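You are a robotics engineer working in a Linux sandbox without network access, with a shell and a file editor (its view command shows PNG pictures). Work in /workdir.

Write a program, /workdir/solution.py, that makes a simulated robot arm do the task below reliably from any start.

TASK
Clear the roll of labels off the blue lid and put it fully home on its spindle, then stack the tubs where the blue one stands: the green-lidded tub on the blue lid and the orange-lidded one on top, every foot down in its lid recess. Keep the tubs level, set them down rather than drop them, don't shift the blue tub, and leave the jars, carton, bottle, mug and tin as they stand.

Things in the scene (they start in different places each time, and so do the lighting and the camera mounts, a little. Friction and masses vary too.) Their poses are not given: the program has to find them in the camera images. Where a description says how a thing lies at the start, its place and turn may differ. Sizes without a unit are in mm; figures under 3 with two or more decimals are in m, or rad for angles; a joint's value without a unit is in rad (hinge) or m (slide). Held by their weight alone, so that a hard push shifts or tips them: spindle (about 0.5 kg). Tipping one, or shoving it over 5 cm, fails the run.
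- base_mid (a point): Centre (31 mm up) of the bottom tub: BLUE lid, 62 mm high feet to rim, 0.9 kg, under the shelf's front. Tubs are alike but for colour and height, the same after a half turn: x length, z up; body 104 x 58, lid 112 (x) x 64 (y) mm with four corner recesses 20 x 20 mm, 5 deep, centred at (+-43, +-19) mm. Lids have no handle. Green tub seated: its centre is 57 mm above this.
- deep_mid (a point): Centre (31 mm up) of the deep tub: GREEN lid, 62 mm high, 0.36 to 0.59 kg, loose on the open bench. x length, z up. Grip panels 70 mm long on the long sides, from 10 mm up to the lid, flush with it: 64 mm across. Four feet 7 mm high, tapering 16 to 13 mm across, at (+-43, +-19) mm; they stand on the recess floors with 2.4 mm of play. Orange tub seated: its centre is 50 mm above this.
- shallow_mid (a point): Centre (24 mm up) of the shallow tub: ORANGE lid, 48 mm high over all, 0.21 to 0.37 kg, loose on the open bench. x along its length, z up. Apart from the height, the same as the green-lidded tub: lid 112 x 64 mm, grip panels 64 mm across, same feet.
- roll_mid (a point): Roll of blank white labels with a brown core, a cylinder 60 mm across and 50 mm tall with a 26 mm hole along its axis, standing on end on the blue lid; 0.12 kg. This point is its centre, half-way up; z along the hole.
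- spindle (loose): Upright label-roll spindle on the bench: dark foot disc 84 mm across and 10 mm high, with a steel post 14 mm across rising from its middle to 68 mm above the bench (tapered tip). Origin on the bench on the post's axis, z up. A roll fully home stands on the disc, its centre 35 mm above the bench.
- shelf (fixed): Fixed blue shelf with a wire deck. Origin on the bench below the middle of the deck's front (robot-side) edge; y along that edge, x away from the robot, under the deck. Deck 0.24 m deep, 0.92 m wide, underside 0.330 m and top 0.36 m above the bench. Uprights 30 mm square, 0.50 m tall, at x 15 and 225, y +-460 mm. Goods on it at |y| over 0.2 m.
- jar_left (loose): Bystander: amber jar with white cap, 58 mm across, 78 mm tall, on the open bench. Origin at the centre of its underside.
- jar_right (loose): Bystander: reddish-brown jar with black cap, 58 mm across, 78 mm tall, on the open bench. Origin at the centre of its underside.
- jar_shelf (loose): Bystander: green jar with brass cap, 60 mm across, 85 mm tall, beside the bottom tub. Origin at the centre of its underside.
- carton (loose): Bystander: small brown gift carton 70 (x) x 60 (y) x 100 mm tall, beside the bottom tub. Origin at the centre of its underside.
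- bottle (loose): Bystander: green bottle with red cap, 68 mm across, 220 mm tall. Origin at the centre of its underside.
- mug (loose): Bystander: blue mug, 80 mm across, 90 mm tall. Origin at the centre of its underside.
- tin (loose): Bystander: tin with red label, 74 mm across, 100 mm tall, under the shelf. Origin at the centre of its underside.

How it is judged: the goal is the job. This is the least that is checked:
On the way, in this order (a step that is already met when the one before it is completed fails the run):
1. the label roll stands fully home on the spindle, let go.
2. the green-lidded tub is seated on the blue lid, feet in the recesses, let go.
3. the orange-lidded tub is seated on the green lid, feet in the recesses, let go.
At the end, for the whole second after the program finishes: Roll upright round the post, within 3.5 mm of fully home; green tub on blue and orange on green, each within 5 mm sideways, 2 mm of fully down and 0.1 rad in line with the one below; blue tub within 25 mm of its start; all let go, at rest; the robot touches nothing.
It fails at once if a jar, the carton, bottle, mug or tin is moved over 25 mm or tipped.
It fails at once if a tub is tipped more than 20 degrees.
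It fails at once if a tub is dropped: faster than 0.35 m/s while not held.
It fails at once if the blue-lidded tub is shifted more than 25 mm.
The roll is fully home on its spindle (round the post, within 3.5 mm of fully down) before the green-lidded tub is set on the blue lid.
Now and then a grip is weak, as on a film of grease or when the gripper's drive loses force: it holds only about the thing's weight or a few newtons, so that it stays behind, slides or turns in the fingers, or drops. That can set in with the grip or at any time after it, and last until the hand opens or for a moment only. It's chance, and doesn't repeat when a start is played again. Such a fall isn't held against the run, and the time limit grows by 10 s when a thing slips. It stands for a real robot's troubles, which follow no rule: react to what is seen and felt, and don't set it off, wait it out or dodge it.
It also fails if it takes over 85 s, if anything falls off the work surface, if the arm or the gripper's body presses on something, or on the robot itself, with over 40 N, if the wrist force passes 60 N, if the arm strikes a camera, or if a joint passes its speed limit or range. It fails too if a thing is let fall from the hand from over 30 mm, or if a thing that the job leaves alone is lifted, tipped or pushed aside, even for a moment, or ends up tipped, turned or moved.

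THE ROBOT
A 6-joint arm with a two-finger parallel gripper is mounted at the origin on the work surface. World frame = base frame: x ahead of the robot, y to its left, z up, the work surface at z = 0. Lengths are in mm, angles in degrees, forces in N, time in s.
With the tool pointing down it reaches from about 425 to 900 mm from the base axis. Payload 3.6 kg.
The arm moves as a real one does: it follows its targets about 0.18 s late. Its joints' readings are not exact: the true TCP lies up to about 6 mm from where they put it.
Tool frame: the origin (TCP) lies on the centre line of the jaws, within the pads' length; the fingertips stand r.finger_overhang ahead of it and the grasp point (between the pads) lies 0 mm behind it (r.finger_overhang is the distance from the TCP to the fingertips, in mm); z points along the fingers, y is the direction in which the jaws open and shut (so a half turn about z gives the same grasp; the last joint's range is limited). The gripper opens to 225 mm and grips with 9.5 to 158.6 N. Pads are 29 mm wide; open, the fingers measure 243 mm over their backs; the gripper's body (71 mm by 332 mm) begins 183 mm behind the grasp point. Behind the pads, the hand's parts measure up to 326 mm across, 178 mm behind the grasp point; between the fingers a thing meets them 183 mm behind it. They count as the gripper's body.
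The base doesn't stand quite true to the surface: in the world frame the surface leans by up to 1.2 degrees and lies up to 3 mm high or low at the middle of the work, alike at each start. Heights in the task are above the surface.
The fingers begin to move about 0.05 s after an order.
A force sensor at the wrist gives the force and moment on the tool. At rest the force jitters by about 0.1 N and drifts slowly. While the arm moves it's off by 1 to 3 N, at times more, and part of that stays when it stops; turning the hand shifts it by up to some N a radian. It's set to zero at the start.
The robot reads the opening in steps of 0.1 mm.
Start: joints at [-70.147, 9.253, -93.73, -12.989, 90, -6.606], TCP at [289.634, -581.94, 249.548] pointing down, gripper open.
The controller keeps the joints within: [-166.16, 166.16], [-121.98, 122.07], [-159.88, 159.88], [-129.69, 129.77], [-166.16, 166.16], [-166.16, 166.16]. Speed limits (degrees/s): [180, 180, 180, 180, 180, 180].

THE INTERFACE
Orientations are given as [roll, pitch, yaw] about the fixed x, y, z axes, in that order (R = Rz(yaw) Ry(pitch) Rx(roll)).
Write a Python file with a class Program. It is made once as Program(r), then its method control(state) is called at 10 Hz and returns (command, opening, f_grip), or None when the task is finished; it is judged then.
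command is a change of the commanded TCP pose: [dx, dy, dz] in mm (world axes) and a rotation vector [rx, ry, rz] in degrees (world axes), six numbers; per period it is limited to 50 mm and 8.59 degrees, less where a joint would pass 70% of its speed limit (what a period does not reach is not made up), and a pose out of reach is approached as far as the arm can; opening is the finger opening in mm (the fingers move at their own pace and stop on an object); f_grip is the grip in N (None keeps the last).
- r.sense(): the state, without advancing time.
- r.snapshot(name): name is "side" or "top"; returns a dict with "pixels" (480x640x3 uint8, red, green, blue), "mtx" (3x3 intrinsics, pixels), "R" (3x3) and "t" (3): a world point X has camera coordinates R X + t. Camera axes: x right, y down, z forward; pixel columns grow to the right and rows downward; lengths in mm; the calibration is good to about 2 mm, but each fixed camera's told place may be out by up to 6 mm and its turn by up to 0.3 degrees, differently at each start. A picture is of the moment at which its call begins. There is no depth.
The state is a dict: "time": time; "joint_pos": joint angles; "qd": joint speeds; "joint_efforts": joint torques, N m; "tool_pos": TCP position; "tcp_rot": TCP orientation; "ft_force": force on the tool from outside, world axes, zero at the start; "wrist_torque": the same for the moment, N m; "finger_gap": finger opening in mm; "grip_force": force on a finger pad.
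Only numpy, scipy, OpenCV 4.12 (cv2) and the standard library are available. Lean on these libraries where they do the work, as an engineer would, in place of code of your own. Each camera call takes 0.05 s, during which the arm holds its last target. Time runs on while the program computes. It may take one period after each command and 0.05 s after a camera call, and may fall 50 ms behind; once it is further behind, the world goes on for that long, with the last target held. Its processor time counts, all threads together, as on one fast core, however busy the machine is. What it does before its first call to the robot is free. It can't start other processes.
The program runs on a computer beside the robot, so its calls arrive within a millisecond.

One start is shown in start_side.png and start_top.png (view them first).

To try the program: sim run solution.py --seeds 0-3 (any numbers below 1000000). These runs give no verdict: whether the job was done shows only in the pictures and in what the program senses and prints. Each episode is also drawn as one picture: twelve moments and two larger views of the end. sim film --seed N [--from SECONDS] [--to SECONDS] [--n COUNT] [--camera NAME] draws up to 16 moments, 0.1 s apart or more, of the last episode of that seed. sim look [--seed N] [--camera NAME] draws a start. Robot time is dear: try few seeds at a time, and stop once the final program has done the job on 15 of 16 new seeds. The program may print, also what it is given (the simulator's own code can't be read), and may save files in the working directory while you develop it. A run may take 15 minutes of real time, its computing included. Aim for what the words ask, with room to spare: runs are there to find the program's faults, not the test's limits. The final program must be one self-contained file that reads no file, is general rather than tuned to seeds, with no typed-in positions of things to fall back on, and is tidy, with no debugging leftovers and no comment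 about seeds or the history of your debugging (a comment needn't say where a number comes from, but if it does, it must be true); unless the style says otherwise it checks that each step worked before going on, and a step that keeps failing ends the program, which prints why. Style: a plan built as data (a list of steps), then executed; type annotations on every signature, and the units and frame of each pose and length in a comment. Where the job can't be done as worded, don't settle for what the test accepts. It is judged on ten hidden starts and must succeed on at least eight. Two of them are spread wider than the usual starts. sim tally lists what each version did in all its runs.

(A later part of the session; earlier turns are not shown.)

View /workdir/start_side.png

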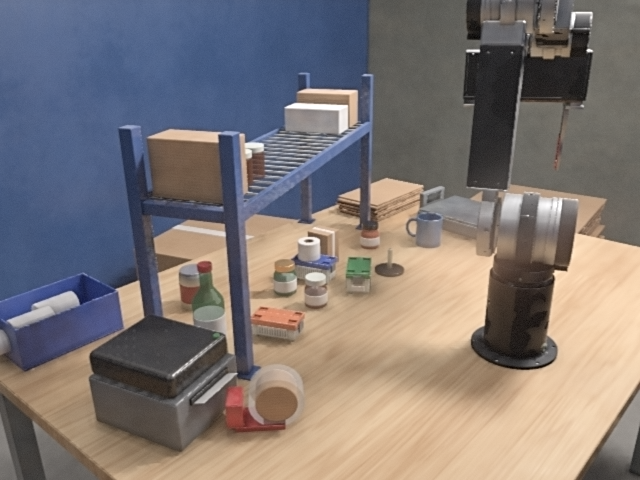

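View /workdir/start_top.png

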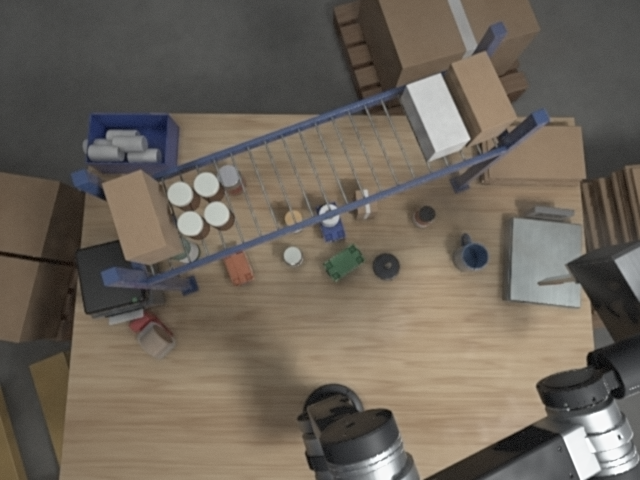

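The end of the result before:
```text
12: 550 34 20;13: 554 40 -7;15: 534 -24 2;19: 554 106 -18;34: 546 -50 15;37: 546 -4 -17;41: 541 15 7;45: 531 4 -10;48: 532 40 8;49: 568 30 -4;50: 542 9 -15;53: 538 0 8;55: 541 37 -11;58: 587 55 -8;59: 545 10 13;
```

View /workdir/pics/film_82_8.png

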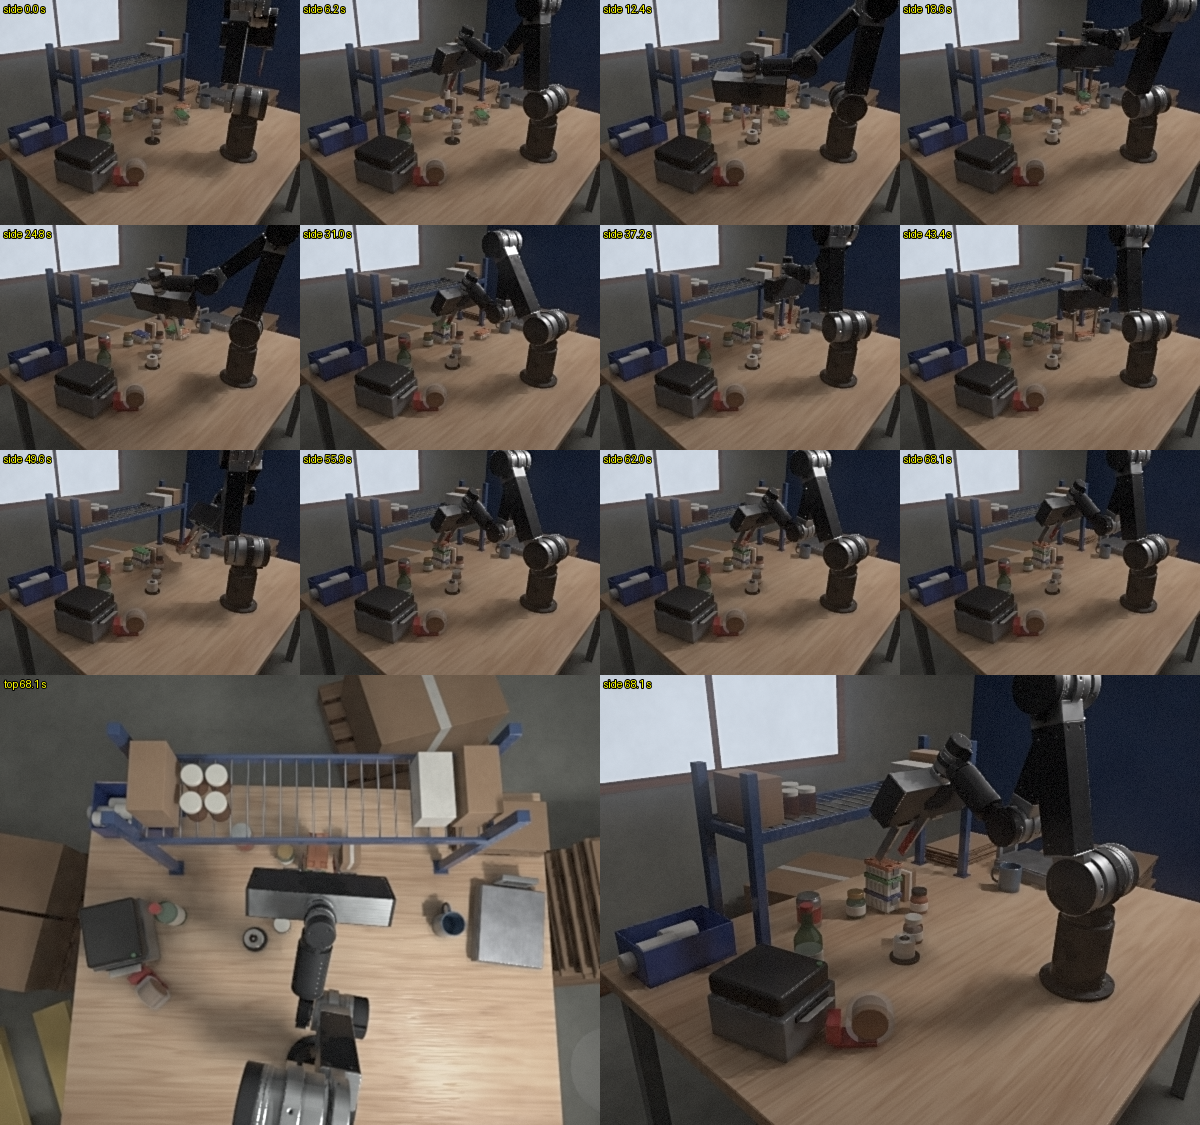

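```bash
cd /workdir; cat > dev/ends.py <<'E'
import sys,glob,cv2,numpy as np,os
T=[]
for s in sys.argv[1:]:
    f=max(glob.glob(f'pics/film_*_{s}.png'),key=os.path.getmtime);im=cv2.imread(f)
    a=cv2.resize(im[40:210,30:270],(480,340),interpolation=cv2.INTER_CUBIC);t=im[750:1090,60:540];e=im[755:1095,660:1140]
    r=np.hstack([a,e,t]);r=cv2.convertScaleAbs(r,alpha=min(115/r.mean(),1.8));cv2.putText(r,s,(5,25),0,.9,(0,255,255),2);T.append(r)
cv2.imwrite('dev/z.png',np.vstack(T))
E
for s in 12 19 34 50; do sim run dev/sol.py --seeds $s > dev/log_$s.txt; cut -c1-330 dev/log_$s.txt | grep -v -E 'look hand|drawn|1 run|printed'; done; python3 dev/ends.py 12 19 34 50
```

View /workdir/dev/z.png

```text
seed 12: ran (49.74 s, 1.34 s of it while the program computed)
  peaks (forces smoothed over 0.04 s; joint_speed as a share of its limit): {'wrist_N': 22.12, 'joint_speed': 0.5}
    0.0 LEGS roll [(([602.7,  -0.8,  90. ,  45.3,  54. ]), ([361.3, 228. ,  38. ,  92.2,  54. ]), ([  0.,   0., -28.,   0., -54.]))]
    6.8   see_hold roll [-0.2  0.4  1.2 -0.   0.3] [0.64, 0.23] sig [0.9 0.7 1.6 0.7 1.2] sh [ 0.3 -0.3] 
    8.8   locate_target spindle [-0.4 -0.3  0.   0.  -0. ] [0.98, 0.79] sig [0.4 0.5 0.  4.5 0. ] sh [ 0.8 -0.3] 
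    8.8   locate_target spindle [ 0.8 -0.7  0.   0.  -0. ] [0.98, 0.79] sig [0.4 0.5 0.  4.5 0. ] sh [ 0.8 -0.2] 
    10.0   see_hold roll [1.1 0.2 1.7 0.  1.3] [0.6, 0.17] sig [0.6 0.4 0.7 0.7 0.8] sh [-0. -0.] 
    13.3   lower: above floor 5.5 dF [-6.3 -2.5 24.2] z [-0.3 -0.3 -0.6 -0.5 13.  24.2]
    15.3   verify roll [ 0.4 -1.1 -0.1  0.2  0.3] [1.0, 0.79] sig [0.4 0.3 0.5 2.8 0.6] sh [-0. -0.] 
    15.3 s: roll is on spindle: 1.1 mm aside, -0.0 mm high, 89% of its outline seen.
    15.3 LEGS green [(([ 485.8, -214.1,   32. ,   46.7,   28.5]), ([593.6,  -1. ,  89. ,   9.7,  28.5]), ([ -3. ,   0. , -32. ,   0. , -28.5]))]
    20.8   see_hold green [ 0.4  1.4  0.5  0.3 -0.3] [0.32, 0.38] sig [1.  0.8 1.7 0.6 0.7] sh [ 0.1 -0.2] 
    22.3   see_hold green [-1.   0.6  0.2 -0.2 -0. ] [0.33, 0.3] sig [1.  0.7 1.6 0.6 0.7] sh [ 0.1 -0. ] 
    22.3   locate_target blue [ 0.1  0.1  0.  -0.7  0. ] [0.48, 0.72] sig [0.7 0.5 0.  0.8 0. ] sh [-0.  -1.2] 
    22.3   locate_target blue [-1.1  0.1  0.   3.3 -0. ] [0.48, 0.72] sig [0.7 0.5 0.  0.8 0. ] sh [ 0.  -1.2] 
    24.5   see_hold green [ 0.9 -0.5 -3.8 -0.  -0.6] [0.18, 0.3] sig [1.3 0.9 0.8 0.6 0.8] sh [0. 0.] 
    26.9   lower: above floor 8.3 dF [-3.1  0.3 11.3] z [-0.3 -0.3  0.1  1.4  6.6 11.3]
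    28.4   verify green [ 0.7 -0.5 -3.1 -1.7 -0.4] [0.35, 0.62] sig [1.1 0.5 0.7 0.7 0.6] sh [0. 0.] 
    28.4 s: green is on blue: 0.7 mm aside, -0.9 mm high, 48% of its outline seen.
    28.4 LEGS orange [(([449.3,  51.6,  27. ,  68.8,  31.5]), ([577.5,  -3.5, 141. ,   7.3,  31.5]), ([ 14. ,   0. , -27. ,   0. , -31.5]))]
    33.2 s: orange on green, try 1: the jaws closed to 68 mm on a width of 64 mm.
    35.0   confirm orange [-1.2 -2.6 -0.  -0.6  0. ] [0.68, 0.9] sig [0.6 0.4 0.  0.6 0. ] sh [0.  0.1] [458.   64.4  -0.   61.2   0. ]
    35.0 LEGS orange [(([453.5,  51.2,  27. ,  71.2,  31.5]), ([577.5,  -3.5, 141. ,   7.3,  31.5]), ([ 14. ,   0. , -27. ,   0. , -31.5]))]
    39.5   see_hold orange [ 3.  -3.4  0.1 -0.4  0. ] [0.4, 0.47] sig [1.4 0.6 1.6 0.6 1.2] sh [-0.3  0.1] 
    39.5   locate_target green [-0.2  0.1  0.   0.2 -0. ] [0.23, 0.78] sig [1.  0.6 0.  0.7 0. ] sh [ 0. -0.] 
    39.5   locate_target green [ 0.9  0.   0.   0.6 -0. ] [0.27, 0.82] sig [1.  0.5 0.  0.7 0. ] sh [ 0.1 -0. ] 
    42.2   see_hold orange [ 1.5 -0.8 -0.7 -0.1 -0.1] [0.13, 0.35] sig [1.2 0.8 0.8 0.7 0.7] sh [0. 0.] 
    43.9   lower: above floor 12.2 dF [-1.  -0.5  5.7] z [0.4 0.4 1.6 1.5 4.8 5.7]
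    46.8   lower: above floor 7.5 dF [-2.9 -0.3 10.6] z [ 2.2  2.5  2.8  4.1  8.1 10.6]
    48.4   verify orange [ 0.8 -1.9 -1.2  0.2  0.6] [0.33, 0.62] sig [1.  0.5 0.6 0.7 0.6] sh [-0. -0.] 
    48.4 s: orange is on green: 1.9 mm aside, -0.3 mm high, 48% of its outline seen.
    Done: the roll is home and the tubs are stacked.
    max force 24
    /workdir/data/run_5504_34.pkl
seed 19: ran (62.07 s, 2.77 s of it while the program computed)
  peaks (forces smoothed over 0.04 s; joint_speed as a share of its limit): {'wrist_N': 14.83, 'joint_speed': 0.47}
    0.0 LEGS roll [(([582.6, 139.9,  90. , -16.6,  21. ]), ([551.5, 399.9,  38. , -17.9,  21. ]), ([  0.,   0., -28.,   0., -21.]))]
    7.5   see_hold roll [-3.  -0.2  0.3 -0.  -1.1] [0.27, 0.26] sig [1.3 0.5 1.5 0.7 1.5] sh [-0.2 -0.1] 
    8.8   locate_target spindle [-0.  -0.  -0.  -0.1 -0. ] [1.0, 0.1] sig [0.4 0.4 0.  4.5 0. ] sh [0.2 0.3] 
    8.8   locate_target spindle [-0.5  1.5 -0.  -0.1 -0. ] [1.0, 0.1] sig [0.4 0.4 0.  4.5 0. ] sh [0.2 0.3] 
    9.9   see_hold roll [-3.9 -0.9  2.7 -0.  -0. ] [0.42, 0.38] sig [0.7 0.6 0.6 0.7 1. ] sh [ 0. -0.] 
    13.6   lower: above floor 6.7 dF [-2.1 -1.6  9.3] z [0.4 0.6 0.7 2.7 7.6 9.3]
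    15.3   verify roll [ 2.1  0.9  1.8 -0.  -0.1] [0.89, 0.55] sig [0.5 0.3 0.5 2.8 0.7] sh [-0. -0.] 
    15.3 s: roll is on spindle: 2.1 mm aside, 0.9 mm high, 72% of its outline seen.
    15.3 LEGS green [(([466.9,  50.4,  32. , -80. ,  54. ]), ([349. ,  85.9,  32. , -80. ,  54. ]), ([  6.,   0., -32.,   0., -54.])), (([350.5,  77. ,  32. , -80. ,  31.5]), ([589.8, 136.8,  89. , -17.3,  31.5]), ([ -3. ,   0. , -32. ,   0. , -31.5]))]
    20.9   see_hold green [ 1.3  1.8 -0.4 -0.1 -0. ] [0.42, 0.02] sig [2.1 0.6 2.2 0.6 1.9] sh [-0.   0.1] 
    24.5   lower: above floor 7.1 dF [-4.1  0.3 19.7] z [ 1.   0.7  0.7  0.9 14.6 19.7]
    27.6   see_hold green [ 1.1  1.2  0.1 -0.2 -0.8] [0.35, 0.45] sig [1.  0.6 1.4 0.6 0.6] sh [-0.  -0.1] 
    29.1   see_hold green [ 0.2  2.1  0.3  0.3 -0.7] [0.37, 0.22] sig [0.9 0.6 1.4 0.6 0.6] sh [ 0.2 -0. ] 
    29.1   locate_target blue [ 0.4  0.8  0.   3.  -0. ] [0.38, 0.42] sig [0.7 0.5 0.  0.9 0. ] sh [ 1.  -0.1] 
    29.1   locate_target blue [ 0.2  0.7  0.   3.1 -0. ] [0.47, 0.22] sig [0.7 0.5 0.  1.  0. ] sh [ 1.3 -0.1] 
    31.3   see_hold green [ 0.7  1.  -1.5  0.  -1.4] [0.12, 0.23] sig [1.2 1.6 1.3 0.6 0.9] sh [-0.  0.] 
         rival [-0.7 -1.5 -5.4  0.  -3.8] 0.26
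    34.0   lower: above floor 8.3 dF [-4.6 -0.8 11.4] z [ 0.8  0.9  0.9  2.3  8.7 11.4]
    35.4   verify green [ 2.2  2.2  1.   0.3 -0.8] [0.45, 0.6] sig [1.1 0.5 0.7 0.9 0.6] sh [0. 0.] 
    35.4 s: green is on blue: 2.2 mm aside, 1.1 mm high, 52% of its outline seen.
    35.4 LEGS orange [(([ 457.7, -210.6,   27. ,  -20.3,   15. ]), ([311.2, 201.7,  27. , -80. ,  15. ]), ([ 22.,   0., -27.,   0., -15.])), (([315.5, 177. ,  27. , -80. ,  31.5]), ([593. , 139.2, 141. , -14. ,  31.5]), ([ -3. ,   0. , -27. ,   0. , -31.5]))]
    40.5 s: orange on green, try 1: the jaws closed to 76 mm on a width of 64 mm.
    42.2   confirm orange [12.7 -1.5  0.   7.8 -0. ] [0.25, 0.62] sig [5.2 0.9 0.  1.  0. ] sh [-0.3 -1.1] [ 469.5 -219.7    0.   -44.7    0. ]
    45.0   confirm orange [ 3.2 -2.6 -0.  -0.5  0. ] [0.37, 0.73] sig [1.2 0.5 0.  0.7 0. ] sh [-0.3  0.1] [ 478.2 -229.1   -0.   -41.7    0. ]
    45.0 LEGS orange [(([ 450.5, -217.5,   27. ,  -22.7,   15. ]), ([309.8, 209.5,  27. , -80. ,  15. ]), ([ 30.,   0., -27.,   0., -15.])), (([315.5, 177. ,  27. , -80. ,  31.5]), ([593. , 139.2, 141. , -14. ,  31.5]), ([ -3. ,   0. , -27. ,   0. , -31.5]))]
    50.7 s: orange on green, try 2: the jaws closed to 69 mm on a width of 64 mm.
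    52.5   confirm orange [-1.4 -1.1 -0.   5.4  0. ] [0.27, 0.93] sig [4.8 0.7 0.  0.7 0. ] sh [0.2 0.4] [ 480.9 -239.8   -0.   -36.1    0. ]
    52.5 LEGS orange [(([ 452.2, -231. ,   27. ,  -17.1,   16.5]), ([309.8, 159.5,  27. , -80. ,  16.5]), ([ 30. ,   0. , -27. ,   0. , -16.5])), (([315.5, 127. ,  27. , -80. ,  31.5]), ([593. , 139.2, 141. , -14. ,  31.5]), ([ -3. ,   0. , -27. ,   0. , -31.5]))]
    56.0 s: orange on green, try 3: the jaws closed to 70 mm on a width of 64 mm.
    57.8   confirm orange [  6.5  -1.4   0.  -10.   -0. ] [0.03, 0.8] sig [4.4 2.  0.  1.  0. ] sh [ 0.2 -0.7] [ 476.  -242.2   -0.   -30.1    0. ]
    60.5   confirm orange [5.3 0.9 0.  4.3 0. ] [0.25, 0.95] sig [1.4 0.7 0.  0.7 0. ] sh [-0.4 -0. ] [ 478.4 -246.9    0.   -31.7    0. ]
    60.5 s: orange on green, try 4: cannot find the orange standing anywhere.
    Stopped: could not put the orange on the green in 4 tries.
    max force 14
    /workdir/data/run_5540_105.pkl
seed 34: ran (64.16 s, 2.16 s of it while the program computed)
  peaks (forces smoothed over 0.04 s; joint_speed as a share of its limit): {'wrist_N': 22.11, 'joint_speed': 0.5}
    0.0 LEGS roll [(([553.1,  32.9,  90. ,  61.6,  57. ]), ([465.8, 214.1,  38. ,  86.5,  57. ]), ([  0.,   0., -28.,   0., -57.]))]
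    6.8   see_hold roll [-0.2 -1.4 -0.6 -0.  -0.9] [0.65, 0.04] sig [0.8 0.6 2.  0.7 1.1] sh [ 0.1 -0. ] 
    9.4   locate_target spindle [ 0.2 -0.3  0.   0.  -0. ] [0.81, 0.36] sig [0.6 0.6 0.  4.6 0. ] sh [-0.5 -0.4] 
    9.4   locate_target spindle [ 0.5  0.8  0.   0.  -0. ] [0.81, 0.36] sig [0.6 0.6 0.  4.6 0. ] sh [-0.5 -0.4] 
    10.0   see_hold roll [ 1.7 -0.9  0.1  0.   3.2] [0.64, 0.13] sig [0.8 0.5 0.9 0.7 1.2] sh [-0. -0.] 
    13.4   lower: above floor 6.8 dF [-5.5 -1.5 16.2] z [-0.8 -0.7 -0.9 -1.  14.4 16.2]
    14.9   verify roll [-0.  -3.1 -1.  -0.2  0.5] [0.67, 0.4] sig [0.9 0.4 0.6 2.8 1. ] sh [-0.1 -0. ] 
    14.9 s: roll is on spindle: 3.1 mm aside, -0.5 mm high, 54% of its outline seen.
    14.9 LEGS green [(([ 478.7, -120.5,   32. ,   10.6,    0. ]), ([ 420., -170.,   32.,  -10.,    0.]), ([ -0.,   0., -32.,  90.,  -0.])), (([ 414.8, -199.5,   32. ,   80. ,   22.5]), ([525.3,  16.7,  89. ,  28. ,  22.5]), ([ 30. ,   0. , -32. ,   0. , -22.5]))]
    22.0   see_hold green [ 0.9 -1.8  0.7 -0.1  0.6] [0.0, 0.23] sig [4.  2.3 1.9 0.7 0.8] sh [-0.1 -0.1] 
    25.2   lower: above floor 7.6 dF [-2.5  1.8 16. ] z [ 1.3  1.4  1.5  1.6 11.6 16. ]
    32.0   see_hold green [-1.4 -0.5 -1.2  0.2 -4.4] [0.48, 0.27] sig [1.2 0.5 1.6 0.6 1.1] sh [0.2 0.1] 
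    32.0 s: green on blue, try 1: it has slid 1 mm and tipped 4 degrees in the fingers.
    32.1   see_hold green [-2.2 -0.7 -1.6  0.  -4.9] [0.43, 0.3] sig [1.2 0.5 1.6 0.6 1. ] sh [0.  0.2] 
    34.8   lower: above floor 13.1 dF [-5.   2.3 26.4] z [ 7.5  7.2  7.5  7.  23.7 26.4]
    36.6   confirm green [-2.  -2.4  0.  -1.   0. ] [0.63, 0.83] sig [0.7 0.4 0.  0.6 0. ] sh [ 0.1 -0.2] [ 422.1 -172.3    0.    79.9    0. ]
    36.6 LEGS green [(([ 421. , -178.3,   32. ,   79.9,   27. ]), ([546.5,  28. ,  89. ,  28. ,  27. ]), ([  6.,   0., -32.,   0., -27.]))]
    40.8   see_hold green [4.  0.  2.1 0.  0.4] [0.3, 0.22] sig [1.2 0.7 1.6 0.6 1.2] sh [-0.1 -0.3] 
    42.3   see_hold green [ 1.4  0.4  1.  -0.1  0.3] [0.33, 0.23] sig [1.8 0.6 1.9 0.6 1.9] sh [-0.  -0.1] 
    42.3   locate_target blue [-0.7  1.3  0.  -1.6  0. ] [0.43, 0.65] sig [1.1 0.4 0.  0.7 0. ] sh [-0.6 -1.2] 
    42.3   locate_target blue [-1.  -1.7  0.   1.   0. ] [0.43, 0.63] sig [1.  0.4 0.  0.8 0. ] sh [-0.7 -1.2] 
    44.9   see_hold green [ 0.1 -0.5 -3.5 -0.2  0.1] [0.18, 0.43] sig [1.2 1.1 0.8 0.6 0.9] sh [-0.  0.] 
    47.5   lower: above floor 8.4 dF [-3.   0.6 13.1] z [ 0.2  0.1  0.3  3.5 10.  13.1]
    49.0   verify green [ 1.4 -1.1 -2.5 -0.2  0.1] [0.3, 0.6] sig [0.9 0.8 0.7 1.  0.7] sh [-0.  0.] 
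    49.0 s: green is on blue: 1.4 mm aside, -0.6 mm high, 45% of its outline seen.
    49.0 LEGS orange [(([ 465.9, -347.5,   27. ,   -6.6,   28.5]), ([532.6,  21.5, 141. ,  26.3,  28.5]), ([ 22. ,   0. , -27. ,   0. , -28.5]))]
    55.0   see_hold orange [-0.7  1.1  1.7 -0.1 -0.1] [0.38, 0.3] sig [1.1 0.8 1.8 0.6 1.1] sh [ 0.2 -0.2] 
    57.3   see_hold orange [-0.6  1.4  2.  -0.  -0.1] [0.37, 0.32] sig [1.2 0.6 1.6 0.6 1. ] sh [ 0.3 -0.2] 
    57.3   locate_target green [-0.6 -0.6 -0.  -0.3  0. ] [0.28, 0.75] sig [0.7 0.6 0.  0.9 0. ] sh [-0.6 -0.2] 
    57.3   locate_target green [ 1.3 -2.  -0.  -1.1  0. ] [0.28, 0.75] sig [0.7 0.6 0.  0.9 0. ] sh [-0.6 -0.2] 
    59.0   see_hold orange [ 0.1  1.2  1.4  0.  -0. ] [0.18, 0.62] sig [0.9 1.  0.7 0.6 0.9] sh [-0. -0.] 
    61.4   lower: above floor 6.0 dF [-3.1  1.5 10.6] z [ 0.5  0.8  0.7  0.7  7.9 10.6]
    62.8   verify orange [ 0.5 -0.6  0.4  0.8  0.5] [0.32, 0.8] sig [0.8 0.7 0.6 0.9 0.6] sh [ 0. -0.] 
    62.8 s: orange is on green: 0.6 mm aside, 0.2 mm high, 56% of its outline seen.
    Done: the roll is home and the tubs are stacked.
    max force 23
    /workdir/data/run_5458_50.pkl
seed 50: ran (52.28 s, 8.68 s of it while the program computed)
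  peaks (forces smoothed over 0.04 s; joint_speed as a share of its limit): {'wrist_N': 11.35, 'joint_speed': 0.5}
    0.0 LEGS roll [(([564.6,  22.7,  90. , -14.3,  21. ]), ([356. , 244. ,  38. , -51.3,  21. ]), ([  0.,   0., -28.,   0., -21.]))]
    7.4   see_hold roll [-2.  -1.4  0.3  0.   0.9] [0.31, 0.36] sig [1.1 0.5 1.6 0.7 1.3] sh [-0.4 -0.1] 
    8.9   locate_target spindle [ 0.1  0.7 -0.  -0.1 -0. ] [0.98, 0.81] sig [0.4 0.5 0.  4.5 0. ] sh [-0.1  0.5] 
    8.9   locate_target spindle [-2.6  1.2 -0.  -0.1 -0. ] [0.95, 0.74] sig [0.4 0.5 0.  4.5 0. ] sh [-0.1  0.5] 
    10.0   see_hold roll [-2.4 -1.4  1.3  0.  -1.1] [0.63, 0.36] sig [0.5 0.4 0.5 0.7 0.7] sh [-0. -0.] 
    13.4   lower: above floor 6.3 dF [-3.4 -2.7 12. ] z [ 0.2  0.1  0.2  0.1  7.6 12. ]
    15.1   verify roll [ 0.4  0.2  0.4 -0.1 -0.6] [1.0, 0.75] sig [0.4 0.3 0.5 2.8 0.6] sh [-0.1 -0. ] 
    15.1 s: roll is on spindle: 0.4 mm aside, 0.2 mm high, 88% of its outline seen.
    15.1 LEGS green [(([444.4, -67.1,  32. , -26.4,   5. ]), ([ 317.8, -319. ,   32. ,   20. ,    5. ]), ([ -3.,   0., -32.,   0.,  -5.])), (([ 317.8, -319. ,   32. ,   20. ,   24. ]), ([569.8,  23.5,  89. , -13.1,  24. ]), ([ -3.,   0., -32.,   0., -24.]))]
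    20.6   see_hold green [-0.6 -1.  -0.2  0.1 -0.4] [0.03, 0.33] sig [3.4 1.1 1.7 0.6 0.7] sh [0. 0.] 
    24.6   lower: above floor 7.3 dF [-1.7  2.8 13.2] z [ 1.2  1.2  1.2  1.3  7.7 13.2]
    27.7   see_hold green [-0.2  1.5  0.6 -0.   0.8] [0.33, 0.18] sig [1.7 0.8 1.9 0.5 1.6] sh [ 0.  -0.2] 
    30.0   see_hold green [-0.7  0.8  0.9 -0.  -0.5] [0.32, 0.23] sig [1.3 0.6 1.6 0.7 0.8] sh [ 0.  -0.2] 
    30.0   locate_target blue [ 1.1 -0.2  0.   0.4  0. ] [0.52, 0.48] sig [1.1 0.4 0.  0.8 0. ] sh [ 0.7 -0.7] 
    30.0   locate_target blue [4.5 0.7 0.  1.2 0. ] [0.53, 0.5] sig [1.1 0.4 0.  0.7 0. ] sh [ 0.9 -0.6] 
    32.4   see_hold green [ 0.6  3.2 -3.6  0.1 -0.8] [0.12, 0.5] sig [1.2 1.2 0.9 0.6 0.6] sh [-0.  0.] 
    34.9   lower: above floor 8.0 dF [-5.6  1.3 14.8] z [ 0.5  0.8  1.5  4.8 12.  14.8]
    36.5   verify green [ 2.6 -1.2 -3.2  1.1 -0.2] [0.22, 0.58] sig [1.1 0.7 0.7 1.1 0.6] sh [0. 0.] 
    36.5 s: green is on blue: 2.6 mm aside, -1.1 mm high, 40% of its outline seen.
    36.5 LEGS orange [(([ 502.1, -281.7,   27. ,  -15.6,   25.5]), ([308.9,  83.5,  27. , 150. ,  25.5]), ([ -7. ,   0. , -27. ,  90. , -25.5])), (([ 318. ,   85.2,   27. , -120. ,   27. ]), ([564.3,  23.2, 141. , -11.6,  27. ]), ([  6.,   0., -27.,   0., -27.]))]
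    41.5 s: orange on green, try 1: the jaws closed to 125 mm on a width of 112 mm.
    43.2   confirm orange [ 3.2  3.1  0.  -0.7  0. ] [0.5, 0.52] sig [1.3 0.4 0.  0.7 0. ] sh [ 0.2 -0.3] [ 497.  -280.4    0.   -80.2   -0. ]
    43.2 s: orange on green, try 2: no grip on the orange is within reach and clear of the shelf.
    45.8   confirm orange [ 0.8  4.1  0.   0.8 -0. ] [0.5, 0.5] sig [1.3 0.4 0.  0.7 0. ] sh [ 0.2 -0.3] [ 497.  -280.8    0.   -80.3   -0. ]
    45.8 s: orange on green, try 3: no grip on the orange is within reach and clear of the shelf.
    48.5   confirm orange [ 1.9  2.   0.   0.9 -0. ] [0.48, 0.52] sig [1.3 0.4 0.  0.7 0. ] sh [ 0.2 -0.2] [ 497.1 -280.6    0.   -80.2   -0. ]
    48.5 s: orange on green, try 4: no grip on the orange is within reach and clear of the shelf.
    Stopped: could not put the orange on the green in 4 tries.
    max force 11
    /workdir/data/run_5421_9.pkl
```

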